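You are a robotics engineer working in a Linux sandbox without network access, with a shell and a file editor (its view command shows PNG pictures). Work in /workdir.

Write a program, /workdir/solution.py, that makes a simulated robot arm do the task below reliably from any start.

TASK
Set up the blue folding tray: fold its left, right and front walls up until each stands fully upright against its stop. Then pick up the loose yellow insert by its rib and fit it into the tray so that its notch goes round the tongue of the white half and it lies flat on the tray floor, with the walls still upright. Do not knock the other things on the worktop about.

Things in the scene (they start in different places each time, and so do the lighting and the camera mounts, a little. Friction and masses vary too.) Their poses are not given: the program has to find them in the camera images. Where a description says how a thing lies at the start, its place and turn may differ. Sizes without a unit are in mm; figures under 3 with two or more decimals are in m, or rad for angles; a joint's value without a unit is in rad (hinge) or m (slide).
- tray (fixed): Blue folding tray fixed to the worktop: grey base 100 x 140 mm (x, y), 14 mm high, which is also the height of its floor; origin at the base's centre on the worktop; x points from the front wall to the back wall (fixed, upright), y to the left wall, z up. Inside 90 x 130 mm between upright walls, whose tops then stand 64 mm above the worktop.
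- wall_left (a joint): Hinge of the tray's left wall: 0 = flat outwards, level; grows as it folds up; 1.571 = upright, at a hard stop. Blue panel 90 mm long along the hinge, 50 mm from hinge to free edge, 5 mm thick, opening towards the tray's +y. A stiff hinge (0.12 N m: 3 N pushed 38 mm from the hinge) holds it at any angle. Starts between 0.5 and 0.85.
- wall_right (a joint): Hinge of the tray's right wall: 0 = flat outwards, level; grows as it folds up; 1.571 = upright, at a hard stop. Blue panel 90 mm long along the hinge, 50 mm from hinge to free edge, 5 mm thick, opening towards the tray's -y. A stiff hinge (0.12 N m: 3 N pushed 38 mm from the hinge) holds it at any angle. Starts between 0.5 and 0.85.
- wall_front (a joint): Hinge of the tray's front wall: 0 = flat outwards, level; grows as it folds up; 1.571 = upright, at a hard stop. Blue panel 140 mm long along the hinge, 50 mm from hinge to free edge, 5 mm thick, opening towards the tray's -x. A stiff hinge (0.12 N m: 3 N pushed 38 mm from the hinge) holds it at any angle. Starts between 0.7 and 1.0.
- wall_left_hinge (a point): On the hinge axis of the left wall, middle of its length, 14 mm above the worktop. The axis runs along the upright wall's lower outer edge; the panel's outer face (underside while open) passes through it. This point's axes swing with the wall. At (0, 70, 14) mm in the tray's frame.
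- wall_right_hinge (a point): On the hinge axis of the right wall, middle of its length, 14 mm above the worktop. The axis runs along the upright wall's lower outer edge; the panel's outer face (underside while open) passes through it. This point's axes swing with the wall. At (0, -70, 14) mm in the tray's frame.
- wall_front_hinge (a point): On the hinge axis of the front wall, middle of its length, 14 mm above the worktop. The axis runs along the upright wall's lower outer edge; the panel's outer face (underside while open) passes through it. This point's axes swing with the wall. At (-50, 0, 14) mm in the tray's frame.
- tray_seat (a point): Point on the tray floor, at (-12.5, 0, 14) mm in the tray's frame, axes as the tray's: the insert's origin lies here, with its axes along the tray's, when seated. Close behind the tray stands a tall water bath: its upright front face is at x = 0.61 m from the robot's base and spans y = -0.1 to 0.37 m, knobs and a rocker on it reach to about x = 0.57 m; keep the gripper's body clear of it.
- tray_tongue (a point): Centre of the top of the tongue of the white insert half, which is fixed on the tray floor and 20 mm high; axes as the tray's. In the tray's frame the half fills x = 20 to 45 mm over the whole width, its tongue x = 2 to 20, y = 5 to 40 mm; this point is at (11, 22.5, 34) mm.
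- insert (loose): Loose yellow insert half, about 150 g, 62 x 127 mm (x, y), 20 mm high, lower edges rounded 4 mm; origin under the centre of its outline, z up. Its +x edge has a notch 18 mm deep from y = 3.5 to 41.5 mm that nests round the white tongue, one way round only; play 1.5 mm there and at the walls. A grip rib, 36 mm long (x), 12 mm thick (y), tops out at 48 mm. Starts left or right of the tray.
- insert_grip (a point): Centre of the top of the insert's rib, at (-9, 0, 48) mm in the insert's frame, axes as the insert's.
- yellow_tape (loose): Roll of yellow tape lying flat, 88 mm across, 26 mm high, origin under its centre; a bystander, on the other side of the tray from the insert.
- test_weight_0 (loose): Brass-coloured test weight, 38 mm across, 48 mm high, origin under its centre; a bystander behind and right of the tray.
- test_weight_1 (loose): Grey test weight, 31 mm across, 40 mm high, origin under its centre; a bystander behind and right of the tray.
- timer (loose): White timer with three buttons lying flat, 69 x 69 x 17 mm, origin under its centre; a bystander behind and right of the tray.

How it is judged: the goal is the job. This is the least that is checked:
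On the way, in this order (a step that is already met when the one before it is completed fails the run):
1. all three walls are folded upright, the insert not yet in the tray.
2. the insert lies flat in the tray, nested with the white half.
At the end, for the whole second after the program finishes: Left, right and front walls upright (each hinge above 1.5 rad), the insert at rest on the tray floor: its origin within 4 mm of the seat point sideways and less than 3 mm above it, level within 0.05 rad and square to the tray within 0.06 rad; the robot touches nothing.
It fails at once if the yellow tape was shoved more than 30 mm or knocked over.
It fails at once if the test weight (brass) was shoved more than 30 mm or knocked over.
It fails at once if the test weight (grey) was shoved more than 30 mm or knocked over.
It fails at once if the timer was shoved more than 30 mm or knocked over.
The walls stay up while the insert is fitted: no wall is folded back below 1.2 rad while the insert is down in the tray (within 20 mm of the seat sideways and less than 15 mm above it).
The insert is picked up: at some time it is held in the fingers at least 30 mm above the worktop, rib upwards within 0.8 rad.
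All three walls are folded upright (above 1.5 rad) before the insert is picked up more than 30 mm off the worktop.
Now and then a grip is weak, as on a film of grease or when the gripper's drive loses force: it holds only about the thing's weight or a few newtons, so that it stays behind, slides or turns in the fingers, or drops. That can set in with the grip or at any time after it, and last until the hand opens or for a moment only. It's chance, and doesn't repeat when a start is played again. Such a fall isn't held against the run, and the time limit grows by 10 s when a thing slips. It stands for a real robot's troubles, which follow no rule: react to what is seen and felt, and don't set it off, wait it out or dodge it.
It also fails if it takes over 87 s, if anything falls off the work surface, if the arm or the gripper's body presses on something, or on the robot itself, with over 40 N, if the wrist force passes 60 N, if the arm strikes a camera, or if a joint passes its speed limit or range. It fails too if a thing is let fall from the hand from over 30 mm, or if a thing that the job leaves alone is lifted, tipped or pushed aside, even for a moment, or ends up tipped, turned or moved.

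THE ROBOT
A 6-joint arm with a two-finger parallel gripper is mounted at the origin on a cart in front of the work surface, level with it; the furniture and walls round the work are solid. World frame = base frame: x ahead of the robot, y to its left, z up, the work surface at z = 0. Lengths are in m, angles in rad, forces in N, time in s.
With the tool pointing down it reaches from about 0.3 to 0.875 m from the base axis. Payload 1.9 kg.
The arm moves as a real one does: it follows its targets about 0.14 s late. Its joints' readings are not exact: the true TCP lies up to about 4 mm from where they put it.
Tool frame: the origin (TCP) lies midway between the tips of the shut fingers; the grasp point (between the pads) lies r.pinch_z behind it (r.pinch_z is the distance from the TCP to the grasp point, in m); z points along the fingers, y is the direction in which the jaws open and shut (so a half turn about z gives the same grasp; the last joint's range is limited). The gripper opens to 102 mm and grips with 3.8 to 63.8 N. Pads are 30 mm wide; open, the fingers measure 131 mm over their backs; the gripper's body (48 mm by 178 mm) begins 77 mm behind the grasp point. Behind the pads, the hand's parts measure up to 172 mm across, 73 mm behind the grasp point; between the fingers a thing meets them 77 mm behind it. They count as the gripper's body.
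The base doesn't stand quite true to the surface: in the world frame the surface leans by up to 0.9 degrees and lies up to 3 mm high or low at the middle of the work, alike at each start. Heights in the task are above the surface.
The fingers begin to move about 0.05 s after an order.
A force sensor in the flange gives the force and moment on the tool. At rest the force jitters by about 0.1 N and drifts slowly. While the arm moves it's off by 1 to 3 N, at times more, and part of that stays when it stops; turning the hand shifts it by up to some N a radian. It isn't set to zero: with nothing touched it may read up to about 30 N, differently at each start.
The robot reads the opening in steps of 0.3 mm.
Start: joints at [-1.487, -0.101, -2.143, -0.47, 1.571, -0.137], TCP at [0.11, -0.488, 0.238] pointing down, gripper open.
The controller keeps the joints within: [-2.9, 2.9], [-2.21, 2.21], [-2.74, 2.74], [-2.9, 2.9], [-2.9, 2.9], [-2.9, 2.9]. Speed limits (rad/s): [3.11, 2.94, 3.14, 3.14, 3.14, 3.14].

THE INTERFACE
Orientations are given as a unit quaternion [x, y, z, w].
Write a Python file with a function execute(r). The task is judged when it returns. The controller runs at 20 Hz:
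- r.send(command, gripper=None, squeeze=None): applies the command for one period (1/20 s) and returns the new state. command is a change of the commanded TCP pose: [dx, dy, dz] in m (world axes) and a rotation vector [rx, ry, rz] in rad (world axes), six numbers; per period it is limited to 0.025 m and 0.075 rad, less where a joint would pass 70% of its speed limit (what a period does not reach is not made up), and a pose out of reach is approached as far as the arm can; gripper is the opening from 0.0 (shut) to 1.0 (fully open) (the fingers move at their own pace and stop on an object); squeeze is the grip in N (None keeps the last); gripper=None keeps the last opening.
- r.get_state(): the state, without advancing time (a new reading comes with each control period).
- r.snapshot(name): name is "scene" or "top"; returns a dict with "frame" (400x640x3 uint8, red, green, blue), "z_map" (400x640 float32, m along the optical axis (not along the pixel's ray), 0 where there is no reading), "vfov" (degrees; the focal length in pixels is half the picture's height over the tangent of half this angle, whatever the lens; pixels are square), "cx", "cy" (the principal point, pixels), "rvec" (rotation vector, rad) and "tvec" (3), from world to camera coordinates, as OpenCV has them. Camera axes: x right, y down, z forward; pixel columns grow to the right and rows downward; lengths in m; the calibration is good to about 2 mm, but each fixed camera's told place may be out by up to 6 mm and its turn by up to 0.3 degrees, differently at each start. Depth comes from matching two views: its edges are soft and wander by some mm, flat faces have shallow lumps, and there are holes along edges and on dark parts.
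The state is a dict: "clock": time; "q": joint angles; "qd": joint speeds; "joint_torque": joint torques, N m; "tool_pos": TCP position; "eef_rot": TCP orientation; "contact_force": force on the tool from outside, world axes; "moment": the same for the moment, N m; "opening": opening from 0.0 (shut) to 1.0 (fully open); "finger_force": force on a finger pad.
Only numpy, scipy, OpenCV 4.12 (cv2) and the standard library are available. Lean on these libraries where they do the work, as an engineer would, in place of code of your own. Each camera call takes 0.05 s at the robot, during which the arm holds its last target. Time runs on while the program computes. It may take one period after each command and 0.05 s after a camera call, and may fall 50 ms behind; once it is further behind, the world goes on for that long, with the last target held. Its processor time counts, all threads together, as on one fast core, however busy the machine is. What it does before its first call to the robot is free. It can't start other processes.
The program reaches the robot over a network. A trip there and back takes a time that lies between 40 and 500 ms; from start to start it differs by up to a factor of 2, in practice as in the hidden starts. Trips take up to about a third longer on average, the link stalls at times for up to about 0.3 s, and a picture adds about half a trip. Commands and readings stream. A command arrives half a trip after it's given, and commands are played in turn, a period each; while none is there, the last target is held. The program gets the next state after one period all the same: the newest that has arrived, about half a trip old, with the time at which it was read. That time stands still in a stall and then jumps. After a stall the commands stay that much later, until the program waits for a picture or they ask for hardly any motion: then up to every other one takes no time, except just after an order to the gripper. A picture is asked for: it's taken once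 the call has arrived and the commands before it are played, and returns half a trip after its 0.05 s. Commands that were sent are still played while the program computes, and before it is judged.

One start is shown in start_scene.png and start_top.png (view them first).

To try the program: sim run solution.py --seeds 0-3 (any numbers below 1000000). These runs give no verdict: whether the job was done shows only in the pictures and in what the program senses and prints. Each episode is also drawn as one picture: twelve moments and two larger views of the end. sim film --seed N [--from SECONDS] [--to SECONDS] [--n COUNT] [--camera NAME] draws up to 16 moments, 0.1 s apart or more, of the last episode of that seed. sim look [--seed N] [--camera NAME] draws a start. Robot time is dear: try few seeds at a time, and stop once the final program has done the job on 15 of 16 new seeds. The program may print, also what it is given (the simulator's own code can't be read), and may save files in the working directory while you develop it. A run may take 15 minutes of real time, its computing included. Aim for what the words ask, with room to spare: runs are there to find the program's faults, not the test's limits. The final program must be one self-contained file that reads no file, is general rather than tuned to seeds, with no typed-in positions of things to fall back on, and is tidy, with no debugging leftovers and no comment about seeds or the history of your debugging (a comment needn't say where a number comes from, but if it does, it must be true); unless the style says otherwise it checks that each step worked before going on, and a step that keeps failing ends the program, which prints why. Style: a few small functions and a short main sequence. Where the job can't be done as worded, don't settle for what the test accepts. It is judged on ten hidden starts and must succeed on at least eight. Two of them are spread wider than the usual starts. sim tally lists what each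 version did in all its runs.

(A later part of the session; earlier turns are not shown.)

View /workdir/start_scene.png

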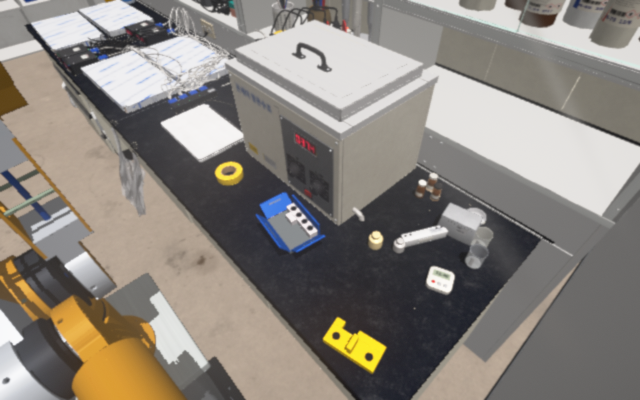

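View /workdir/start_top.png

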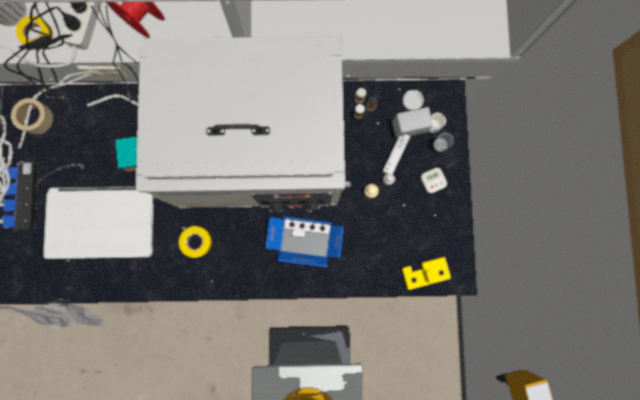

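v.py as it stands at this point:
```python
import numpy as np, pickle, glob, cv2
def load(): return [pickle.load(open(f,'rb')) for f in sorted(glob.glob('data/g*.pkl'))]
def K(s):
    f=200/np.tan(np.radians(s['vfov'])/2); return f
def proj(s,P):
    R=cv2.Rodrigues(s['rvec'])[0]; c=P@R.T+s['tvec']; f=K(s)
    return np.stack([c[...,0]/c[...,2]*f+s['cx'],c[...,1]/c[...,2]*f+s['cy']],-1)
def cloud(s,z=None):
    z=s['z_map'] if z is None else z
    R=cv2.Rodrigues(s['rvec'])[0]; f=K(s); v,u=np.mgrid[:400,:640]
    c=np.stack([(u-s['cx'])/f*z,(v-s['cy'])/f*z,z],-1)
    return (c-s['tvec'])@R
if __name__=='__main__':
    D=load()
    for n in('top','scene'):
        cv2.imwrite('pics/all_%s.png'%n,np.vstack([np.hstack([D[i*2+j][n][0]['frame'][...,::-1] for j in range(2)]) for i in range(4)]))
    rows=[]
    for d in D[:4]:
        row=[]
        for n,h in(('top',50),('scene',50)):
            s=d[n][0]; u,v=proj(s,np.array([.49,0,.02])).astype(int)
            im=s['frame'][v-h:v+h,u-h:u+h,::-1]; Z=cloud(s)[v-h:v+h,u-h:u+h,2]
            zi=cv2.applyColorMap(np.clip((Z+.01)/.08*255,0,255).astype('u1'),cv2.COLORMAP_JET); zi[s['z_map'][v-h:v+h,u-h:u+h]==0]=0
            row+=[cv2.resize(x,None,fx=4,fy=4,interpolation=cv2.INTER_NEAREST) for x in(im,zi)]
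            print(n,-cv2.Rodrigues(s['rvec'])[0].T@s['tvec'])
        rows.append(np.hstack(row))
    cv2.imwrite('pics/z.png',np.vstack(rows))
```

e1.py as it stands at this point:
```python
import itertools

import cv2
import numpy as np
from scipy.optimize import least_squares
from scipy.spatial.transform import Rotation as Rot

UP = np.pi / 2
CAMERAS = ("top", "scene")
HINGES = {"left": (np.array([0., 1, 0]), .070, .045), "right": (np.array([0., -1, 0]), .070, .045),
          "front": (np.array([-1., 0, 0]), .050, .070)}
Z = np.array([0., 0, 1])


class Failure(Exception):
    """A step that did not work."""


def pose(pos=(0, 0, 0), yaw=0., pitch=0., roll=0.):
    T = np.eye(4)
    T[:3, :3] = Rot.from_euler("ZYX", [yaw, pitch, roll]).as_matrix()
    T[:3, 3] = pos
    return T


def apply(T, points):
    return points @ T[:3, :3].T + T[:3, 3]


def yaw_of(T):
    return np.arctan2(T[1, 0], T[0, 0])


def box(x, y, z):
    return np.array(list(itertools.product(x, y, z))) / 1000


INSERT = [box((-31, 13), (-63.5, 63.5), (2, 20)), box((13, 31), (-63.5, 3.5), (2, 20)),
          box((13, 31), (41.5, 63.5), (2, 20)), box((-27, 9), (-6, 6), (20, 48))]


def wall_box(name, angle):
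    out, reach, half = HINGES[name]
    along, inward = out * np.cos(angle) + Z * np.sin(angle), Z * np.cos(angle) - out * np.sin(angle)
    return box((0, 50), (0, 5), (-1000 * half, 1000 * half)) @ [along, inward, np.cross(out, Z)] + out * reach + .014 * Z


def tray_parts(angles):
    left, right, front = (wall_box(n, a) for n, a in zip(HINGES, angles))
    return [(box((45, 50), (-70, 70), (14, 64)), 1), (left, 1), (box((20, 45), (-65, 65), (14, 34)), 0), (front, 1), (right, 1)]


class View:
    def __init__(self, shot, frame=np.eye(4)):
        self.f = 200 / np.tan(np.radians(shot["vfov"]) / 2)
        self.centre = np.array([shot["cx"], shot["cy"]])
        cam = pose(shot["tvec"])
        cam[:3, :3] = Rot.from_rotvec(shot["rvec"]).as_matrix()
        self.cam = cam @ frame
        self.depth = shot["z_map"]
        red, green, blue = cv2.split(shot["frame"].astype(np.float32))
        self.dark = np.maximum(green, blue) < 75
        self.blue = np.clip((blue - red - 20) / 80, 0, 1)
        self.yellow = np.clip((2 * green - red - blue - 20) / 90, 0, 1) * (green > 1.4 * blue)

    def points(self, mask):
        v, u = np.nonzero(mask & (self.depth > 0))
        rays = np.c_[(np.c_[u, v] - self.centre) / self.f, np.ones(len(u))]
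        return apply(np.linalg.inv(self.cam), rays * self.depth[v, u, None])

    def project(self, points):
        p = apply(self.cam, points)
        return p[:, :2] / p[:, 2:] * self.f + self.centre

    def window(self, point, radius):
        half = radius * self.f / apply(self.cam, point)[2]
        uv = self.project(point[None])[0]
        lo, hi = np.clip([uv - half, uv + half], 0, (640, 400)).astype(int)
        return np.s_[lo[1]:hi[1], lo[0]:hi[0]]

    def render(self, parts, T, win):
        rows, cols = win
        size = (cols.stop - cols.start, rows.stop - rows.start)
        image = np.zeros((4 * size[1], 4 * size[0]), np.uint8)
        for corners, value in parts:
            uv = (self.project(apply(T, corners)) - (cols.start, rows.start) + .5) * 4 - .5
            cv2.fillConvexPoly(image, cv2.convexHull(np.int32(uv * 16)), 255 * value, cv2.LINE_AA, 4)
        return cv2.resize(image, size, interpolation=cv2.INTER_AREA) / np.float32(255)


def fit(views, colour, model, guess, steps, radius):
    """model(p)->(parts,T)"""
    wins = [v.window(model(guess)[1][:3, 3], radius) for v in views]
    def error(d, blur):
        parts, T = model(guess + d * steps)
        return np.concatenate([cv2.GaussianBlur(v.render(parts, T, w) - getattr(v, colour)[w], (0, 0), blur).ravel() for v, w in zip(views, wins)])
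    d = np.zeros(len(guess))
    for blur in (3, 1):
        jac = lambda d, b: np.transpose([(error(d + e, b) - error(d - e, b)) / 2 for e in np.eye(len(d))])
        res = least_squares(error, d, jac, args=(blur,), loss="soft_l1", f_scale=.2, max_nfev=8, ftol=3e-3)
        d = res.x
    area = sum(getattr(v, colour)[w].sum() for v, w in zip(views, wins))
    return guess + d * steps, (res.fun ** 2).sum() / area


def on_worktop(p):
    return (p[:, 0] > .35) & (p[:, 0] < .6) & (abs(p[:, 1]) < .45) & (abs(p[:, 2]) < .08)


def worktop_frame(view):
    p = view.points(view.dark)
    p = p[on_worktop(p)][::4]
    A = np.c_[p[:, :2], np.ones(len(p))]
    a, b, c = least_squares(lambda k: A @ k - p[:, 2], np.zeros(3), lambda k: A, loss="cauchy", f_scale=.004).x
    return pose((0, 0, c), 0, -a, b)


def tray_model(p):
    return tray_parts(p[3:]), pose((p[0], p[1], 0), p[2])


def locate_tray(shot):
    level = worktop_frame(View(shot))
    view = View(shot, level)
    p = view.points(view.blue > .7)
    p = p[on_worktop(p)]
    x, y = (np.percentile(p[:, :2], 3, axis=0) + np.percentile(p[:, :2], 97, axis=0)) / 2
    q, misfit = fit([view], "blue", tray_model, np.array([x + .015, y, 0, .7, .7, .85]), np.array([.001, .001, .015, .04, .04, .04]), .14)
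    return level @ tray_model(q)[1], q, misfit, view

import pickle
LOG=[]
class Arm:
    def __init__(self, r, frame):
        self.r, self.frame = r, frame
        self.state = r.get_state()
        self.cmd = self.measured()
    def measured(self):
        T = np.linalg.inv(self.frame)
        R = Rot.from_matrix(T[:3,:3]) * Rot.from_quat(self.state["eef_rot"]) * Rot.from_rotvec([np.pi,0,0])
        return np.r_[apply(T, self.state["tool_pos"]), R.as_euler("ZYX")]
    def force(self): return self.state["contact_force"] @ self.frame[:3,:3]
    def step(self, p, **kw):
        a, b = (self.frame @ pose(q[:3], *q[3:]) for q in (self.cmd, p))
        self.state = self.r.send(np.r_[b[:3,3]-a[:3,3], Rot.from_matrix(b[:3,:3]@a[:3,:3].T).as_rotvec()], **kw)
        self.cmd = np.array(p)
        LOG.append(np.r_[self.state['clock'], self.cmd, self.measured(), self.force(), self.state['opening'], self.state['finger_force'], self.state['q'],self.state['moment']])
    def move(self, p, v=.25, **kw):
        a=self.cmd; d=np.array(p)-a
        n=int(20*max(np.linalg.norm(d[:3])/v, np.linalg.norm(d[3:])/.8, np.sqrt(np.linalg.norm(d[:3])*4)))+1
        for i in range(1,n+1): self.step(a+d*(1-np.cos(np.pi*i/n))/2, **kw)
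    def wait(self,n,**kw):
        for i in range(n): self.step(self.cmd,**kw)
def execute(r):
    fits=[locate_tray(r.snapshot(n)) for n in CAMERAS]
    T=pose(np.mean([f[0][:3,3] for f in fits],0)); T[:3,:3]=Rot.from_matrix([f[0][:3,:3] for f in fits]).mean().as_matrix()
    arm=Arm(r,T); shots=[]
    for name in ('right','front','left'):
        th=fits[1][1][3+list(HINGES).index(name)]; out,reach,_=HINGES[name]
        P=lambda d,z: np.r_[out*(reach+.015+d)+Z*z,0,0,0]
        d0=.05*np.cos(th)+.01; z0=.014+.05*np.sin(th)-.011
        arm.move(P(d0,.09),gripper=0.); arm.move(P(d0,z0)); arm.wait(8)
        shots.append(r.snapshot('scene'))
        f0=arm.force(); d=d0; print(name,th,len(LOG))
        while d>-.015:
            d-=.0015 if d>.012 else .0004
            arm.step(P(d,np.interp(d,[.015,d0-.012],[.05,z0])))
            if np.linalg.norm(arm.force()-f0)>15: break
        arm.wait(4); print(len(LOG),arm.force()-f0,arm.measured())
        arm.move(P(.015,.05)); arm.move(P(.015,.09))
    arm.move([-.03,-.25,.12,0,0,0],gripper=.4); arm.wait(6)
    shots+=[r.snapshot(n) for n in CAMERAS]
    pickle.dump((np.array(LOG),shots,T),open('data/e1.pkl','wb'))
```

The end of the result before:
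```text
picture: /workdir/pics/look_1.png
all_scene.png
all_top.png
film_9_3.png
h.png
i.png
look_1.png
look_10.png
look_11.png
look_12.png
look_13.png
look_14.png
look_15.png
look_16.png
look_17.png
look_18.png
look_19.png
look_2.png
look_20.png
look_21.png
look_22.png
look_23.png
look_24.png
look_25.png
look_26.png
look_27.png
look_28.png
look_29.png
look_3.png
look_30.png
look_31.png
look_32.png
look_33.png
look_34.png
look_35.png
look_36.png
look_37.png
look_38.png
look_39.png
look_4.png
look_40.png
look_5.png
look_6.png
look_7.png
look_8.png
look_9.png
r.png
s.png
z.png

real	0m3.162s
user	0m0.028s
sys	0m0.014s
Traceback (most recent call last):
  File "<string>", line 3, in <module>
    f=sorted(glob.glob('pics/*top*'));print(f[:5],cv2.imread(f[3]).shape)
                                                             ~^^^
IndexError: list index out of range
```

```bash
cd /workdir; python3 -c "
import cv2,numpy as np
I=[cv2.imread('pics/look_%d.png'%i) for i in range(1,41)];print(I[0].shape)
I=[cv2.resize(i,(640,400),interpolation=3)[165:310,120:500] for i in I]
cv2.imwrite('pics/m.png',np.vstack([np.hstack(I[k*4:k*4+4]) for k in range(10)]))"; rm pics/look_*
```

View /workdir/pics/m.png

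```text
(400, 640, 3)
```

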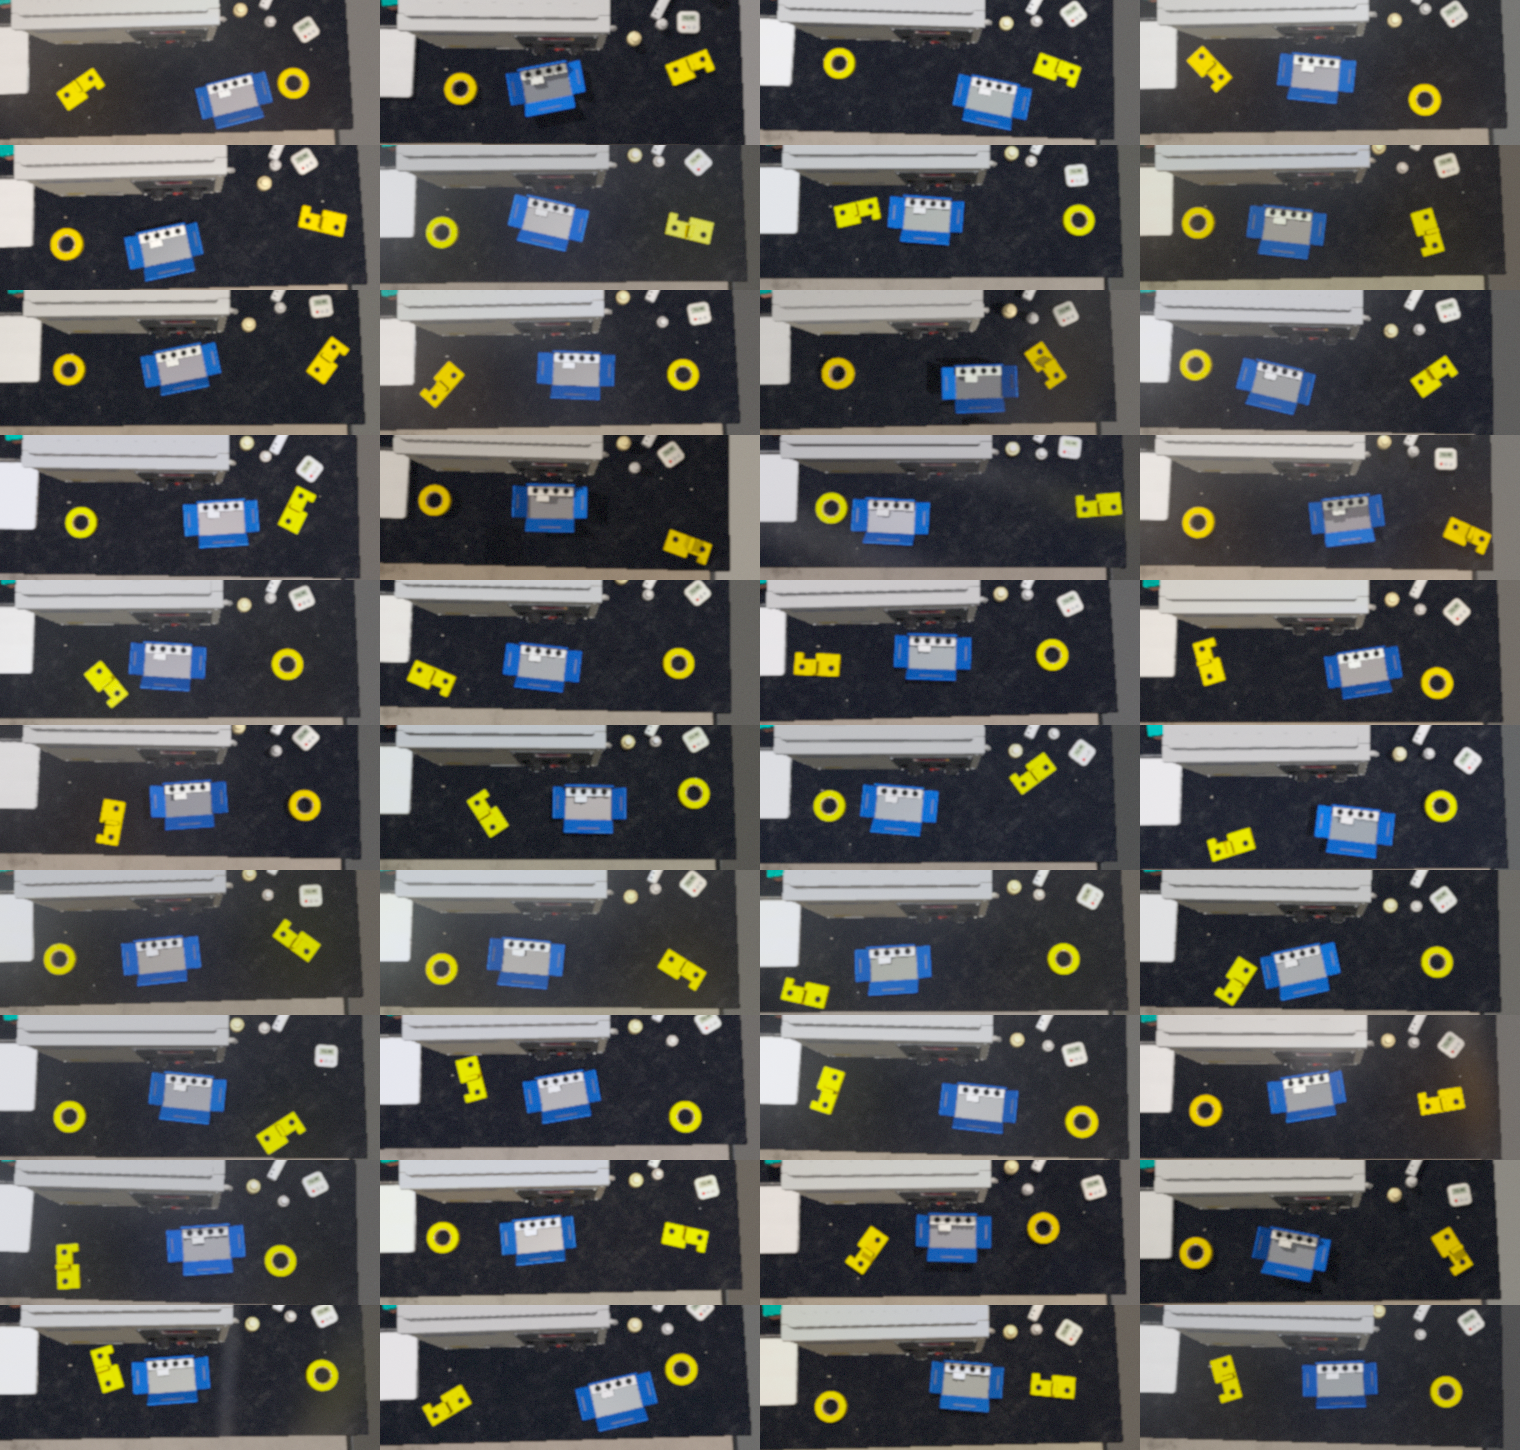

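```bash
cd /workdir; cat > solution.py <<'E'
"""Fold the tray's three walls up and fit the yellow insert into the tray.

The cameras give coarse poses by matching rendered outlines to the pictures. The last millimetres
come from touch: the walls' stops locate the tray, and the back wall locates the insert in the hand.
Poses are 4x4 matrices in the tray's frame unless said otherwise; a hand pose without any turn
points straight down with the jaws along the tray's y axis.
"""
import itertools

import cv2
import numpy as np
from scipy.ndimage import convolve1d
from scipy.optimize import least_squares
from scipy.spatial.transform import Rotation as Rot

X, Y, Z = np.eye(3)
inv = np.linalg.inv

# Tray and insert
FLOOR, WALL_HEIGHT, BACK_WALL_X = .014, .050, .045
WALLS = {"left": (Y, .070, .045), "right": (-Y, .070, .045), "front": (-X, .050, .070)}  # outward, hinge, half length
UPRIGHT, SEEN_UPRIGHT = np.pi / 2, 1.49
SEAT = np.array([-.0125, 0, FLOOR])
INSERT_HALF = np.array([.031, .0635])
INSERT_TOP = .020

# Hand: (lower, upper) corners of boxes about the TCP, z towards the wrist
FINGERTIPS = np.array([[-.015, -.011, 0], [.015, .011, .040]])
BODY = np.array([[-.024, -.089, .084], [.024, .089, .250]])
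SQUEEZE = 25.         # N
PUSH_LEAN = .36       # an upright finger would jam on a low wall by friction
WRIST_OFFSET = .069   # of the wrist from the plane of the upper arm
TRAVEL_Z = .118       # of the TCP: a carried insert clears the walls
TURNING_X = .45       # world x up to which the hand can turn clear of the bath
WORKTOP = np.array([[.35, -.50, -.03], [.66, .45, .11]])  # world box searched for things


class Failure(Exception):
    """A step did not work; the next round looks again and redoes it."""


# ---------------------------------------------------------------- geometry

def pose(pos=(0, 0, 0), yaw=0., pitch=0., roll=0.):
    T = np.eye(4)
    T[:3, :3] = Rot.from_euler("ZYX", [yaw, pitch, roll]).as_matrix()
    T[:3, 3] = pos
    return T


def angles(T):
    return Rot.from_matrix(T[:3, :3]).as_euler("ZYX")


def apply(T, points):
    return points @ T[:3, :3].T + T[:3, 3]


def wrap(angle):
    return (angle + np.pi) % (2 * np.pi) - np.pi


def box_distance(box, points):
    return np.linalg.norm(points - np.clip(points, *box), axis=1)


def clearance(box, T, points):
    """Distance from a box placed at T to the nearest of the points."""
    return box_distance(box, apply(inv(T), points)).min(initial=1.)


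def corners(x, y, z):
    """Corners of a box whose extents are given in mm."""
    return np.array(list(itertools.product(x, y, z))) / 1000


def tray_model(wall_angles):
    """Convex parts in drawing order, each with how blue it is."""
    panels = {}
    for (name, (out, hinge, half)), a in zip(WALLS.items(), wall_angles):
        axes = [out * np.cos(a) + Z * np.sin(a), Z * np.cos(a) - out * np.sin(a), np.cross(out, Z)]
        panels[name] = corners((0, 50), (0, 5), (-1000 * half, 1000 * half)) @ axes + out * hinge + Z * FLOOR
    return [(corners((45, 50), (-70, 70), (14, 64)), 1), (panels["left"], 1),
            (corners((20, 45), (-65, 65), (14, 34)), 0), (panels["front"], 1), (panels["right"], 1)]


INSERT_MODEL = [(corners(*extents), 1) for extents in (
    ((-31, 13), (-63.5, 63.5), (8, 20)), ((13, 31), (-63.5, 3.5), (8, 20)),
    ((13, 31), (41.5, 63.5), (8, 20)), ((-27, 9), (-6, 6), (20, 48)))]


# ---------------------------------------------------------------- vision

class View:
    """One picture; points go in and come out in `frame`, which is given in the camera's told world."""

    def __init__(self, shot, frame=np.eye(4)):
        self.focal = 200 / np.tan(np.radians(shot["vfov"]) / 2)
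        self.centre = np.array([shot["cx"], shot["cy"]])
        self.camera = pose(shot["tvec"], *Rot.from_rotvec(shot["rvec"]).as_euler("ZYX")) @ frame
        self.frame = frame
        self.depth = cv2.medianBlur(shot["z_map"], 3)
        red, green, blue = cv2.split(shot["frame"].astype(np.float32))
        self.bright = np.maximum(green, blue)
        self.blue = (blue - red - .15 * blue - 5).clip(0)
        self.yellow = (np.minimum(red, green) - 1.2 * blue - 5).clip(0)

    def points(self, mask, region=WORKTOP):
        """The depth points under a mask that lie in a world box, and their pixels."""
        v, u = np.nonzero(mask & (self.depth > 0))
        rays = np.c_[(np.c_[u, v] - self.centre) / self.focal, np.ones(len(u))]
        points = apply(inv(self.camera), rays * self.depth[v, u, None])
        keep = box_distance(region, apply(self.frame, points)) == 0
        return points[keep], (v[keep], u[keep])

    def project(self, points):
        p = apply(self.camera, points)
        return p[:, :2] / p[:, 2:] * self.focal + self.centre

    def render(self, parts, T, origin, size):
        image = np.zeros((4 * size[1], 4 * size[0]), np.uint8)
        for part, value in parts:
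            uv = (self.project(apply(T, part)) - origin + .5) * 4 - .5
            cv2.fillConvexPoly(image, cv2.convexHull(np.int32(uv * 16)), 255 * value, cv2.LINE_AA, 4)
        return cv2.resize(image, size, interpolation=cv2.INTER_AREA) / np.float32(255)

    def fit(self, colour, model, guess, steps, radius):
        """Fit model(parameters) -> (parts, pose) to a colour image. Returns parameters and misfit."""
        middle = model(guess)[1][None, :3, 3]
        half = radius * self.focal / apply(self.camera, middle)[0, 2]
        lo, hi = np.clip(self.project(middle) + [[-half], [half]], 0, (640, 400)).astype(int)
        seen = colour[lo[1]:hi[1], lo[0]:hi[0]]
        seen = np.clip(seen / (.75 * np.percentile(seen, 98) + 1), 0, 1)

        def error(d, blur):
            drawn = self.render(*model(guess + d * steps), lo, seen.shape[::-1])
            return cv2.GaussianBlur(drawn - seen, (0, 0), blur).ravel()

        def slope(d, blur):
            return np.transpose([(error(d + e, blur) - error(d - e, blur)) / 2 for e in np.eye(len(d))])

        d = np.zeros(len(guess))
        for blur in (3, 1):
            result = least_squares(error, d, slope, args=(blur,), loss="soft_l1", f_scale=.2, max_nfev=8, ftol=3e-3)
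            d = result.x
        return guess + d * steps, (result.fun ** 2).sum() / (seen.sum() + 1)


def fit_plane(points):
    """A pose whose xy plane runs through most of the points."""
    A = np.c_[points[:, :2], np.ones(len(points))]
    start = np.linalg.lstsq(A, points[:, 2], rcond=None)[0]
    a, b, c = least_squares(lambda k: A @ k - points[:, 2], start, lambda k: A, loss="cauchy", f_scale=.003).x
    return pose(c * Z, 0, -np.arctan(a), np.arctan(b / np.hypot(1, a)))


def locate_tray(shot):
    """The tray's pose in one camera's told world, and the walls' angles."""
    view = View(shot)
    points, pixels = view.points(view.depth > 0)
    brightness = view.bright[pixels]
    worktop = fit_plane(points[brightness < np.percentile(brightness, 65)][::5])
    view = View(shot, worktop)
    points, _ = view.points(view.blue > 25)
    if len(points) < 200:
        raise Failure("the tray is not in view")
    x, y = np.percentile(points[:, :2], (3, 97), axis=0).mean(axis=0)
    p, misfit = view.fit(view.blue, lambda p: (tray_model(p[3:]), pose((p[0], p[1], 0), p[2])),
                         np.array([x + .015, y, 0, .7, .7, .85]), np.array([.001, .001, .015, .04, .04, .04]), .14)
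    if misfit > .25:
        raise Failure("the blue thing in view does not look like the tray")
    return worktop @ pose((p[0], p[1], 0), p[2]), p[3:]


def measure_walls(view):
    """The walls' angles, from a view in the tray's frame."""
    fits = [view.fit(view.blue, lambda p: (tray_model(p), np.eye(4)), np.full(3, start), np.full(3, .04), .14)
            for start in (1.5, .9)]
    return dict(zip(WALLS, min(fits, key=lambda f: f[1])[0]))


def locate_insert(view):
    """The insert's pose: each yellow patch is tried both ways round and the best outline wins."""
    mask = cv2.morphologyEx(np.uint8(view.yellow > 25), cv2.MORPH_CLOSE, np.ones((3, 3), np.uint8))
    count, labels, stats, _ = cv2.connectedComponentsWithStats(mask)
    inner = cv2.erode(mask, np.ones((5, 5), np.uint8)) > 0
    found = []
    for label in (k for k in range(1, count) if stats[k, cv2.CC_STAT_AREA] > 250):
        points, _ = view.points((labels == label) & inner)
        if len(points) < 100:
            continue
        centre = points.mean(axis=0)
        base = pose(centre) @ fit_plane(points - centre) @ pose(-INSERT_TOP * Z)
        if base[2, 3] < .008 and base[2, 2] > np.cos(.2):
            base = pose(base[:3, 3] * (1, 1, 0))
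        across = np.linalg.svd(points[:, :2] - centre[:2], full_matrices=False)[2][1]

        def model(p, base=base):
            return INSERT_MODEL, base @ pose((p[0], p[1], 0), p[2])

        for yaw in np.arctan2(across[1], across[0]) + np.array([0, np.pi]):
            p, misfit = view.fit(view.yellow * (cv2.dilate(np.uint8(labels == label), None, iterations=2) > 0),
                                 model, np.array([0, 0, yaw]), np.array([.001, .001, .02]), .09)
            found.append((misfit, model(p)[1]))
    misfit, insert = min(found, key=lambda f: f[0], default=(1, None))
    if misfit > .25:
        raise Failure("the insert is not to be seen with its rib up")
    return insert


class Scene:
    """Where the tray stands and what stands round it, taken before the arm moves."""

    def __init__(self, r):
        self.r = r
        shots = [r.snapshot(name) for name in ("top", "scene")]
        trays, wall_angles = zip(*map(locate_tray, shots))
        self.top_frame = trays[0]
        self.tray = pose(np.mean([T[:3, 3] for T in trays], axis=0), *np.mean([angles(T) for T in trays], axis=0))
        self.walls = dict(zip(WALLS, np.average(wall_angles, axis=0, weights=(1, 2))))
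        top, side = map(View, shots, trays)
        self.bath = side.points(side.depth > 0, np.array([[.555, -.15, .07], [.65, .42, .30]]))[0][::2]
        self.read(top)

    def read(self, top):
        self.insert = locate_insert(top)
        self.yellow = top.points(top.yellow > 25)[0]
        things = top.points((top.bright > 80) | (top.yellow > 25), WORKTOP + [[0], [.05]])[0]
        beside = (abs(apply(inv(self.insert), things)[:, :2]) > INSERT_HALF + .012).any(axis=1)
        self.others = things[beside & (things[:, 2] > .009)]

    def look(self):
        top = View(self.r.snapshot("top"), self.top_frame)
        self.walls = measure_walls(top)
        self.read(top)

    def open_walls(self):
        return [name for name, angle in self.walls.items() if angle < SEEN_UPRIGHT]

    def insert_seated(self):
        miss = self.insert[:3, 3] - SEAT
        yaw, pitch, roll = abs(angles(self.insert))
        return np.hypot(*miss[:2]) < .004 and miss[2] < .007 and yaw < .06 and pitch < .16 and roll < .08

    def insert_on_tray(self):
        return self.insert[2, 3] > 0 and np.hypot(*self.insert[:2, 3]) < .14


# ---------------------------------------------------------------- motion

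class Arm:
    """Moves the hand in the tray's frame. Targets are kept as [x, y, z, yaw, pitch, roll]."""

    def __init__(self, r, tray):
        self.r, self.tray = r, tray
        self.state = r.get_state()
        self.target = self.coordinates(self.measured())
        self.held = None    # the hand's pose in the insert's frame, while it holds it
        self.felt = set()   # walls whose stops have corrected self.tray

    def measured(self):
        turn = Rot.from_quat(self.state["eef_rot"]) * Rot.from_rotvec(np.pi * X)
        return inv(self.tray) @ pose(self.state["tool_pos"], *turn.as_euler("ZYX"))

    def commanded(self):
        return pose(self.target[:3], *self.target[3:])

    def force(self):
        return self.state["contact_force"] @ self.tray[:3, :3]

    def heading(self, T):
        """The hand's yaw at which the last joint is in the middle of its range."""
        x, y, _ = apply(self.tray, T[:3, 3])
        return np.arctan2(y, x) - np.arcsin(WRIST_OFFSET / np.hypot(x, y)) - angles(self.tray)[0]

    def last_joint(self, T):
        return wrap(self.heading(T) - angles(T)[0])

    def coordinates(self, T):
        return np.r_[T[:3, 3], self.heading(T) - self.last_joint(T), angles(T)[1:]]

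    def shift_tray(self, delta):
        self.tray = self.tray @ pose(delta)
        self.target[:3] -= delta

    def step(self, target, **gripper):
        old = self.tray @ self.commanded()
        self.target = np.array(target)
        new = self.tray @ self.commanded()
        turn = Rot.from_matrix(new[:3, :3] @ old[:3, :3].T).as_rotvec()
        self.state = self.r.send(np.r_[new[:3, 3] - old[:3, 3], turn], **gripper)
        if self.held is not None and self.state["opening"] < .06:
            self.held = None
            raise Failure("the insert slipped out of the fingers")

    def follow(self, points, speed):
        """Run through target coordinates at an even pace, corners and ends rounded off."""
        points = np.array([self.target, *points])
        legs = np.diff(points, axis=0)
        times = np.maximum(np.linalg.norm(legs[:, :3], axis=1) / speed, np.linalg.norm(legs[:, 3:], axis=1) / 1.3)
        times = np.r_[0, np.cumsum(times * 20 + 1e-6)]
        ticks = np.arange(-2, times[-1] + 4)
        path = np.transpose([np.interp(ticks, times, axis) for axis in points.T])
        window = np.hanning(9)[1:-1]
        for target in convolve1d(path, window / window.sum(), axis=0, mode="nearest"):
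            self.step(target)

    def move(self, *poses, speed=.15):
        self.follow([self.coordinates(T) for T in poses], speed)

    def travel(self, T):
        """Rise and go to the place above T, turning the hand only well in front of the bath."""
        ends = np.array([self.target, self.coordinates(T)])
        ends[:, 2] = np.maximum(ends[:, 2], TRAVEL_Z)
        back = ends.copy()
        back[:, :3] -= np.outer((apply(self.tray, ends[:, :3])[:, 0] - TURNING_X).clip(0), self.tray[0, :3])
        self.move(pose((ends[0, 2] - self.target[2]) * Z) @ self.commanded(), speed=.2)
        self.follow([back[0], back[1], ends[1]], .3)

    def settle(self):
        """Wait until the hand has caught up with its target."""
        for _ in range(30):
            self.step(self.target)
            if np.linalg.norm(self.measured()[:3, 3] - self.target[:3]) < .0012 and abs(self.state["qd"]).max() < .04:
                return
        raise Failure("the hand did not reach its target")

    def press(self, direction, distance, force=5.):
        """Creep along a direction. Returns the TCP position at contact, or None if there was none.

        The target never leads the hand by much, which bounds the force however late the readings are.
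        """
        start, rest, gone = self.target.copy(), self.force(), 0.
        for _ in range(int(distance / .0002) + 30):
            reached = (self.measured()[:3, 3] - start[:3]) @ direction
            if (rest - self.force()) @ direction > force:
                contact = self.measured()[:3, 3]
                self.step(start + np.r_[direction, 0, 0, 0] * reached)
                return contact
            if reached > distance - .001:
                return None
            gone = np.clip(reached + .0035, gone, min(gone + .0007, distance))
            self.step(start + np.r_[direction, 0, 0, 0] * gone)
        raise Failure("the hand is held up by something")

    def grip(self, opening):
        """Order an opening (m) and wait until the fingers have stopped. Returns the opening."""
        widths = []
        while len(widths) < 8 or (np.ptp(widths[-4:]) > .0005 and len(widths) < 40):
            self.step(self.target, gripper=opening / .102, squeeze=SQUEEZE)
            widths.append(self.state["opening"] * .102)
        return widths[-1]

    def park(self, towards):
        """Draw back out of the top camera's view of the worktop."""
        y = np.clip(apply(self.tray, towards)[1], -.3, .3)
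        self.travel(pose(apply(inv(self.tray), np.array([.325, y, TRAVEL_Z]))))
        self.settle()


# ---------------------------------------------------------------- walls

def push_pose(name, along, angle, lean, depth, gap):
    """The shut fingers `gap` outside a wall's free edge and `depth` below it, leaning outwards."""
    out, hinge, _ = WALLS[name]
    T = np.eye(4)
    T[:3, :3] = Rot.from_rotvec(np.cross(Z, out) * lean).as_matrix()
    edge = out * (hinge + WALL_HEIGHT * np.cos(angle)) + Z * (FLOOR + WALL_HEIGHT * np.sin(angle))
    tip = out * (abs(out) @ FINGERTIPS[1] + gap) - Z * depth
    T[:3, 3] = edge + along * abs(np.cross(Z, out)) + T[:3, :3] @ tip
    return T


def plan_push(scene, name, gap):
    """The poses that swing a wall nearly up, at the place along it with the most room, and that room."""
    angle = min(scene.walls[name], 1.4)
    lean = min(PUSH_LEAN, UPRIGHT - angle)
    swing = [(a, min(lean, UPRIGHT - a), depth, 0) for a, depth in ((angle + .35, .010), (angle + .65, .013)) if a < 1.35]
    stages = [(angle, lean, -.025, gap), (angle, lean, .018, gap), *swing, (UPRIGHT, 0, .014, gap)]

    def room(path):
        return min(clearance(FINGERTIPS, path[1], scene.yellow), .015,
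                   *(clearance(BODY, T, scene.bath) - .008 for T in path))

    paths = [[push_pose(name, along, *stage) for stage in stages] for along in (-.02, 0, -.035, -.047, .025, .045)]
    path = max(paths, key=room)
    return path, room(path)


def fold_wall(arm, scene, name):
    """Push a wall up against its stop, and correct the tray's place by where the stop is felt."""
    out = WALLS[name][0]
    known = any(WALLS[other][0] @ out for other in arm.felt)
    (above, start, *swing), _ = plan_push(scene, name, .005 if known else .009)
    if np.linalg.norm(arm.target[:2]) > .2 or arm.target[2] > .1:
        arm.travel(above)
    high = [pose((.085 - T[2, 3]) * Z) @ T for T in (arm.commanded(), above)]
    arm.move(*high[arm.target[2] > .1:], above, speed=.25)
    arm.move(start, speed=.12)
    arm.move(*swing, speed=.055)
    for _ in range(5):
        arm.step(arm.target)
    stop = arm.press(-out, .022, force=6.)
    arm.move(pose(out * .004) @ swing[-1])
    if stop is None:
        raise Failure(f"the {name} wall's stop was not felt")
    miss = (stop - push_pose(name, 0, UPRIGHT, 0, .014, 0)[:3, 3]) @ out
    if abs(miss) > (.004 if known else .012):
        raise Failure(f"the {name} wall stopped {1000 * miss:.0f} mm from upright")
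    arm.shift_tray(out * miss / (2 if known else 1))
    arm.felt.add(name)


def fold_walls(arm, scene):
    """Fold the open walls. The roomier side goes first, so that the tighter one is known by touch."""
    arm.step(arm.target, gripper=0., squeeze=SQUEEZE)
    sides = sorted(("right", "left"), key=lambda name: -plan_push(scene, name, .009)[1])
    for name in (sides[0], "front", sides[1]):
        if name in scene.open_walls() or name not in arm.felt:
            fold_wall(arm, scene, name)


# ---------------------------------------------------------------- insert

def grasp_pose(turn=0., lean=0.):
    """The hand in the insert's frame: on the rib, near the centre of mass, the tips on the plate."""
    x = -.009 if abs(np.sin(turn)) > .5 else -.005
    return pose((x, 0, INSERT_TOP + FINGERTIPS[1, 0] * abs(np.sin(lean))), turn, lean)


def reachable(arm, scene, hand, wrist_limit):
    return abs(arm.last_joint(hand)) < wrist_limit and clearance(BODY, hand, scene.bath) > .015


def plan_grasp(arm, scene):
    """A grasp, and whether the insert can be fitted with it or has to be set down and taken anew."""
    yaw, pitch, roll = angles(scene.insert)
    insert = pose(scene.insert[:3, 3], yaw, 0, np.clip(roll, -.45, .45))
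    insert[:3, 3] += apply(scene.insert, INSERT_TOP * Z) - apply(insert, INSERT_TOP * Z)
    if reachable(arm, scene, insert @ grasp_pose(), 2.8):
        return insert, grasp_pose(), abs(pitch) < .1 and abs(roll) < .1
    for lean, turn in itertools.product((0, .25, -.25, .45, -.45), np.array([0, 2, 1, -1]) * np.pi / 2):
        if reachable(arm, scene, insert @ grasp_pose(turn, lean), 2.3):
            return insert, grasp_pose(turn, lean), False
    raise Failure("there is no room for the hand at the insert's rib")


def pick(arm, insert, grasp):
    """Feel for the insert's plate with the open fingers, and shut them on the rib just above it."""
    width = .036 if abs(grasp[0, 1]) > .5 else .012
    hand, up = insert @ grasp, insert[:3, 2]
    arm.step(arm.target, gripper=(width + .032) / .102)
    arm.travel(pose(.05 * up) @ hand)
    arm.move(pose(.05 * up) @ hand, pose((.010 if insert[2, 3] == 0 else .022) * up) @ hand)
    arm.settle()
    if arm.press(-up, .040) is None:
        raise Failure("the insert was not felt under the fingers")
    arm.move(pose(.002 * up) @ arm.commanded())
    opening = arm.grip(0.)
    if abs(opening - width) > .004:
        raise Failure(f"the fingers shut to {1000 * opening:.0f} mm, not on the rib")
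    arm.held = pose(.002 * Z) @ grasp


def release(arm):
    """Open the fingers a little and draw them up off the rib."""
    arm.held = None
    arm.grip(min(arm.state["opening"] * .102 + .020, .102))
    arm.move(pose(.04 * Z) @ arm.commanded())


def set_down(arm, scene):
    """Put the held insert on the nearest free piece of worktop, turned so that it can be taken well."""
    now = arm.commanded() @ inv(arm.held)
    spots = [apply(inv(arm.tray), np.array([x, y, 0])) * (1, 1, 0)
             for x in (.43, .455, .48) for y in np.arange(-.40, .39, .02)]
    spots.sort(key=lambda spot: np.linalg.norm(spot - now[:3, 3]))
    free = (s for s in spots if np.hypot(*s[:2]) > .2 and np.hypot(*(scene.others - s)[:, :2].T).min(initial=1) > .09)
    places = (pose(spot, angles(now)[0] + turn) for spot in free for turn in (0, .5, -.5, 1, -1, 1.5, -1.5))
    place = next((T for T in places if reachable(arm, scene, T @ arm.held, 2.7)
                  and reachable(arm, scene, T @ grasp_pose(), 2.6)), None)
    if place is None:
        raise Failure("there is no free place to set the insert down")
    arm.travel(place @ arm.held)
    arm.move(pose(.028 * Z) @ place @ arm.held)
    arm.settle()
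    if arm.press(-Z, .040, force=4.) is None:
        raise Failure("the worktop was not felt under the insert")
    release(arm)


def fit_insert(arm):
    """Lower the insert between the side walls, find the back wall with it, step forward and seat it."""
    at_back = BACK_WALL_X - INSERT_HALF[0]
    entry = pose((at_back - .011, 0, FLOOR + WALL_HEIGHT + .008)) @ arm.held
    arm.travel(entry)
    arm.move(entry)
    arm.settle()
    if arm.press(-Z, .023) is not None:
        raise Failure("the insert did not go in between the walls")
    touch = arm.press(X, .022, force=4.)
    if touch is None:
        raise Failure("the back wall was not felt with the insert")
    arm.move(pose((touch[0] - at_back + SEAT[0] - arm.target[0]) * X) @ arm.commanded(), speed=.08)
    arm.settle()
    rest = arm.press(-Z, .045, force=7.)
    if rest is None or rest[2] - arm.held[2, 3] > FLOOR + .012:
        raise Failure("the insert did not go down to the tray's floor")
    release(arm)


# ---------------------------------------------------------------- main sequence

def next_step(arm, scene):
    """Do what the last look shows to be left."""
    walls_due = scene.open_walls() or len(arm.felt) < len(WALLS)
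    if walls_due and (scene.insert_seated() or not scene.insert_on_tray()):
        fold_walls(arm, scene)
        return
    insert, grasp, fits = plan_grasp(arm, scene)
    pick(arm, insert, grasp)
    if fits and not walls_due:
        fit_insert(arm)
    else:
        set_down(arm, scene)


def let_go(arm, scene):
    """After a failed step, get the insert out of the fingers without dropping it."""
    try:
        if arm.held is not None:
            set_down(arm, scene)
        else:
            release(arm)
    except Failure:
        if arm.held is not None:
            raise


def execute(r):
    try:
        scene = Scene(r)
        arm = Arm(r, scene.tray)
        for _ in range(8):
            try:
                next_step(arm, scene)
            except Failure as why:
                print(f"{arm.state['clock']:.1f} s: {why}")
                let_go(arm, scene)
            arm.park((arm.target[:3] + scene.insert[:3, 3]) / 2 if scene.open_walls() else arm.target[:3])
            scene.look()
            if scene.insert_seated() and not scene.open_walls():
                print("Done: the walls are upright and the insert is seated.")
                return
        raise Failure("the job is still not done after eight rounds")
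    except Failure as why:
        print(f"Gave up: {why}")
E
cat > hook.py <<'E'

# ---- development hooks
import pickle, time, builtins
_L=[]; _S=[]; _ex=execute; _A=[]
np.set_printoptions(precision=3,suppress=True,linewidth=160)
def _wrap(cls,name,post):
    f=getattr(cls,name)
    def g(self,*a,**k):
        res=f(self,*a,**k); post(self,res,a); return res
    setattr(cls,name,g)
_step=Arm.step
def _st(self,t,**k):
    try: _step(self,t,**k)
    finally:
        m=self.measured(); s=self.state
        _L.append(np.r_[s['clock'],self.target,m[:3,3],angles(m),self.force(),s['opening']*102,s['finger_force'],s['q'],s['moment'],self.held is not None])
Arm.step=_st
_wrap(Arm,'press',lambda s,res,a:print('  %.1f press'%s.state['clock'],a[0],None if res is None else (res*1e3).round(1),'i',len(_L)))
_wrap(Arm,'shift_tray',lambda s,res,a:print('    shift',(a[0]*1e3).round(1)))
_wrap(Scene,'read',lambda s,res,a:print('%.1f look'%s.r.get_state()['clock'],np.array(list(s.walls.values())),(s.insert[:3,3]*1e3).round(1),angles(s.insert)))
_pg=plan_grasp
def plan_grasp(a,s):
    i,g,f=_pg(a,s); print('  grasp',angles(g),f,'q6 %.2f bath %.3f'%(a.last_joint(i@g),clearance(BODY,i@g,s.bath))); return i,g,f
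class _R:
    def __init__(s,r): s.r=r; s.send=r.send; s.get_state=r.get_state
    def snapshot(s,n):
        x=s.r.snapshot(n); _S.append(x); return x
def execute(r):
    try: _ex(_R(r))
    finally:
        tag='%d'%(abs(_S[0]['tvec']).sum()*1e6%1e6); print('tag',tag)
        pickle.dump((np.array(_L),_S),open('data/r%s.pkl'%tag,'wb'))
E
cat > t2.py <<'E'
from solution import *
from v import load
import time,pickle
np.set_printoptions(precision=3,suppress=True,linewidth=150)
for d in load():
    class R:
        snapshot=lambda s,n:d[n][0]
        get_state=lambda s:d['s']
    t=time.process_time(); s=Scene(R()); t=time.process_time()-t; a=Arm(R(),s.tray)
    print('%.2f'%t,s.tray[:3,3],np.array(list(s.walls.values())),s.insert[:3,3],angles(s.insert),len(s.bath),len(s.others),apply(s.tray,s.bath)[:,0].min().round(3))
    t=time.process_time();g=plan_grasp(a,s); print('   ',[round(plan_push(s,n,.009)[1],3) for n in WALLS],angles(g[1]),g[2],time.process_time()-t, a.last_joint(a.commanded()))
    t=time.process_time();s.look(); print('   ',np.array(list(s.walls.values())),time.process_time()-t)
L,S,T=pickle.load(open('data/e1.pkl','rb'))
d=load()[1]; s=Scene(R()); d={'top':[S[3]]}; s.look(); print(s.walls)
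a=Arm.__new__(Arm); a.tray=T
print([(round(a.last_joint(pose(l[7:10],*l[10:13])),3),round(l[23],3)) for l in L[::40]])
E
OMP_NUM_THREADS=1 python3 t2.py
```

```text
0.43 [ 0.462 -0.087  0.   ] [0.609 0.599 0.743] [0.019 0.444 0.   ] [-0.135  0.     0.   ] 3331 5915 0.583
    [0.015, 0.015, 0.015] [0. 0. 0.] True 0.02017622600000002 -0.1384000325988568
    [0.62  0.531 0.724] 0.15177907199999985
0.33 [ 0.519 -0.106 -0.005] [0.772 0.716 0.733] [0.017 0.403 0.   ] [0.291 0.    0.   ] 3328 5906 0.585
    [0.015, 0.015, 0.015] [0. 0. 0.] True 0.017858551 -0.13840217338065752
    [0.784 0.656 0.708] 0.13208413500000016
0.32 [ 0.481  0.002 -0.006] [0.694 0.681 0.931] [0.056 0.256 0.   ] [-3.05  0.    0.  ] 3391 5611 0.587
    [0.015, 0.015, 0.015] [3.142 0.    0.   ] False 0.02038516700000015 -0.13840850281662664
    [0.714 0.632 0.907] 0.1377751079999996
0.33 [ 0.494 -0.096  0.   ] [0.581 0.493 0.82 ] [ 0.004 -0.314  0.   ] [-3.047  0.     0.   ] 3443 6091 0.588
    [0.015, 0.015, 0.015] [0. 0. 0.] True 0.018444672999999856 -0.1384788112998261
    [0.58  0.367 0.796] 0.13669462600000015
0.32 [ 0.517  0.064 -0.001] [0.747 0.607 0.886] [-0.094  0.282  0.   ] [-2.318  0.     0.   ] 3429 6096 0.589
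    [0.015, 0.015, 0.015] [3.142 0.    0.   ] False 0.025448549000000042 -0.13843215320904356
    [0.793 0.58  0.88 ] 0.14064803400000025
0.36 [ 0.516 -0.001 -0.003] [0.725 0.565 0.785] [ 0.038 -0.328  0.   ] [-0.923  0.     0.   ] 3368 6145 0.583
    [0.015, 0.015, 0.015] [0. 0. 0.] True 0.02337793399999999 -0.13841158745084137
    [0.759 0.517 0.772] 0.16196535200000017
0.36 [0.469 0.088 0.   ] [0.655 0.504 0.941] [ 0.065 -0.392  0.   ] [2.747 0.    0.   ] 3276 6011 0.587
    [0.015, 0.015, 0.015] [3.142 0.    0.   ] False 0.026069550000000774 -0.13839567139470565
    [0.65  0.473 0.944] 0.1631432860000004
0.36 [0.472 0.067 0.004] [0.601 0.542 0.939] [ 0.145 -0.472  0.   ] [-1.083  0.     0.   ] 3474 6119 0.581
    [0.015, 0.015, 0.015] [0. 0. 0.] True 0.023070622999999735 -0.13843381980552438
    [0.571 0.511 0.932] 0.15040274700000023
{'left': np.float64(1.5434060461841626), 'right': np.float64(1.4992956426674495), 'front': np.float64(1.1833322641508965)}
[(np.float64(-0.138), np.float64(-0.137)), (np.float64(-0.619), np.float64(-0.616)), (np.float64(-0.629), np.float64(-0.625)), (np.float64(-0.593), np.float64(-0.59)), (np.float64(-0.608), np.float64(-0.604)), (np.float64(-0.558), np.float64(-0.552)), (np.float64(-0.218), np.float64(-0.217)), (np.float64(-0.287), np.float64(-0.285)), (np.float64(-0.315), np.float64(-0.313)), (np.float64(-0.392), np.float64(-0.39))]
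```

```bash
cd /workdir; sed -i 's/np.pi \/ 2, 1.49/np.pi \/ 2, 1.42/' solution.py; cat solution.py hook.py > dev.py; sim run dev.py --seeds 0-3
```

```text
seed 0: stopped at 3.03 s: the program stopped with an error, or used up its computing time (3.03 s, 0.32 s of it while the program computed)
  peaks (forces smoothed over 0.04 s; joint_speed as a share of its limit): {'wrist_N': 1.21, 'joint_speed': 0.2}
  printed:
    Traceback (most recent call last):
      File "/workdir/dev.py", line 586, in execute
        try: _ex(_R(r))
             ~~~^^^^^^^
      File "/workdir/dev.py", line 546, in execute
        next_step(arm, scene)
        ~~~~~~~~~^^^^^^^^^^^^
      File "/workdir/dev.py", line 518, in next_step
        fold_walls(arm, scene)
        ~~~~~~~~~~^^^^^^^^^^^^
      File "/workdir/dev.py", line 420, in fold_walls
        fold_wall(arm, scene, name)
        ~~~~~~~~~^^^^^^^^^^^^^^^^^^
      File "/workdir/dev.py", line 398, in fold_wall
        arm.move(*high[arm.target[2] > .1:], above, speed=.25)
                  ~~~~^^^^^^^^^^^^^^^^^^^^^
    TypeError: slice indices must be integers or None or have an __index__ method
    0.7 look [0.582 0.493 0.822] [   4.  -314.4    0. ] [-3.047  0.     0.   ]
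    tag 964662
seed 1: stopped at 3.22 s: the program stopped with an error, or used up its computing time (3.22 s, 0.29 s of it while the program computed)
  peaks (forces smoothed over 0.04 s; joint_speed as a share of its limit): {'wrist_N': 1.25, 'joint_speed': 0.2}
  printed:
    Traceback (most recent call last):
      File "/workdir/dev.py", line 586, in execute
        try: _ex(_R(r))
             ~~~^^^^^^^
      File "/workdir/dev.py", line 546, in execute
        next_step(arm, scene)
        ~~~~~~~~~^^^^^^^^^^^^
      File "/workdir/dev.py", line 518, in next_step
        fold_walls(arm, scene)
        ~~~~~~~~~~^^^^^^^^^^^^
      File "/workdir/dev.py", line 420, in fold_walls
        fold_wall(arm, scene, name)
        ~~~~~~~~~^^^^^^^^^^^^^^^^^^
      File "/workdir/dev.py", line 398, in fold_wall
        arm.move(*high[arm.target[2] > .1:], above, speed=.25)
                  ~~~~^^^^^^^^^^^^^^^^^^^^^
    TypeError: slice indices must be integers or None or have an __index__ method
    0.7 look [0.7   0.68  0.932] [ 56.3 256.5   0. ] [-3.05  0.    0.  ]
    tag 946987
seed 2: stopped at 2.98 s: the program stopped with an error, or used up its computing time (2.98 s, 0.33 s of it while the program computed)
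  peaks (forces smoothed over 0.04 s; joint_speed as a share of its limit): {'wrist_N': 1.34, 'joint_speed': 0.19}
  printed:
    Traceback (most recent call last):
      File "/workdir/dev.py", line 586, in execute
        try: _ex(_R(r))
             ~~~^^^^^^^
      File "/workdir/dev.py", line 546, in execute
        next_step(arm, scene)
        ~~~~~~~~~^^^^^^^^^^^^
      File "/workdir/dev.py", line 518, in next_step
        fold_walls(arm, scene)
        ~~~~~~~~~~^^^^^^^^^^^^
      File "/workdir/dev.py", line 420, in fold_walls
        fold_wall(arm, scene, name)
        ~~~~~~~~~^^^^^^^^^^^^^^^^^^
      File "/workdir/dev.py", line 398, in fold_wall
        arm.move(*high[arm.target[2] > .1:], above, speed=.25)
                  ~~~~^^^^^^^^^^^^^^^^^^^^^
    TypeError: slice indices must be integers or None or have an __index__ method
    0.7 look [0.618 0.6   0.744] [ 18.8 443.8   0. ] [-0.135  0.     0.   ]
    tag 970458
seed 3: stopped at 3.21 s: the program stopped with an error, or used up its computing time (3.21 s, 0.36 s of it while the program computed)
  peaks (forces smoothed over 0.04 s; joint_speed as a share of its limit): {'wrist_N': 1.21, 'joint_speed': 0.22}
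  printed:
    Traceback (most recent call last):
      File "/workdir/dev.py", line 586, in execute
        try: _ex(_R(r))
             ~~~^^^^^^^
      File "/workdir/dev.py", line 546, in execute
        next_step(arm, scene)
        ~~~~~~~~~^^^^^^^^^^^^
      File "/workdir/dev.py", line 518, in next_step
        fold_walls(arm, scene)
        ~~~~~~~~~~^^^^^^^^^^^^
      File "/workdir/dev.py", line 420, in fold_walls
        fold_wall(arm, scene, name)
        ~~~~~~~~~^^^^^^^^^^^^^^^^^^
      File "/workdir/dev.py", line 398, in fold_wall
        arm.move(*high[arm.target[2] > .1:], above, speed=.25)
                  ~~~~^^^^^^^^^^^^^^^^^^^^^
    TypeError: slice indices must be integers or None or have an __index__ method
    0.8 look [0.774 0.717 0.733] [ 16.6 402.9   0. ] [0.291 0.    0.   ]
    tag 979164
seed 0 drawn, picture: /workdir/pics/film_13_0.png
seed 1 drawn, picture: /workdir/pics/film_13_1.png
seed 2 drawn, picture: /workdir/pics/film_13_2.png
seed 3 drawn, picture: /workdir/pics/film_13_3.png
4 run
```

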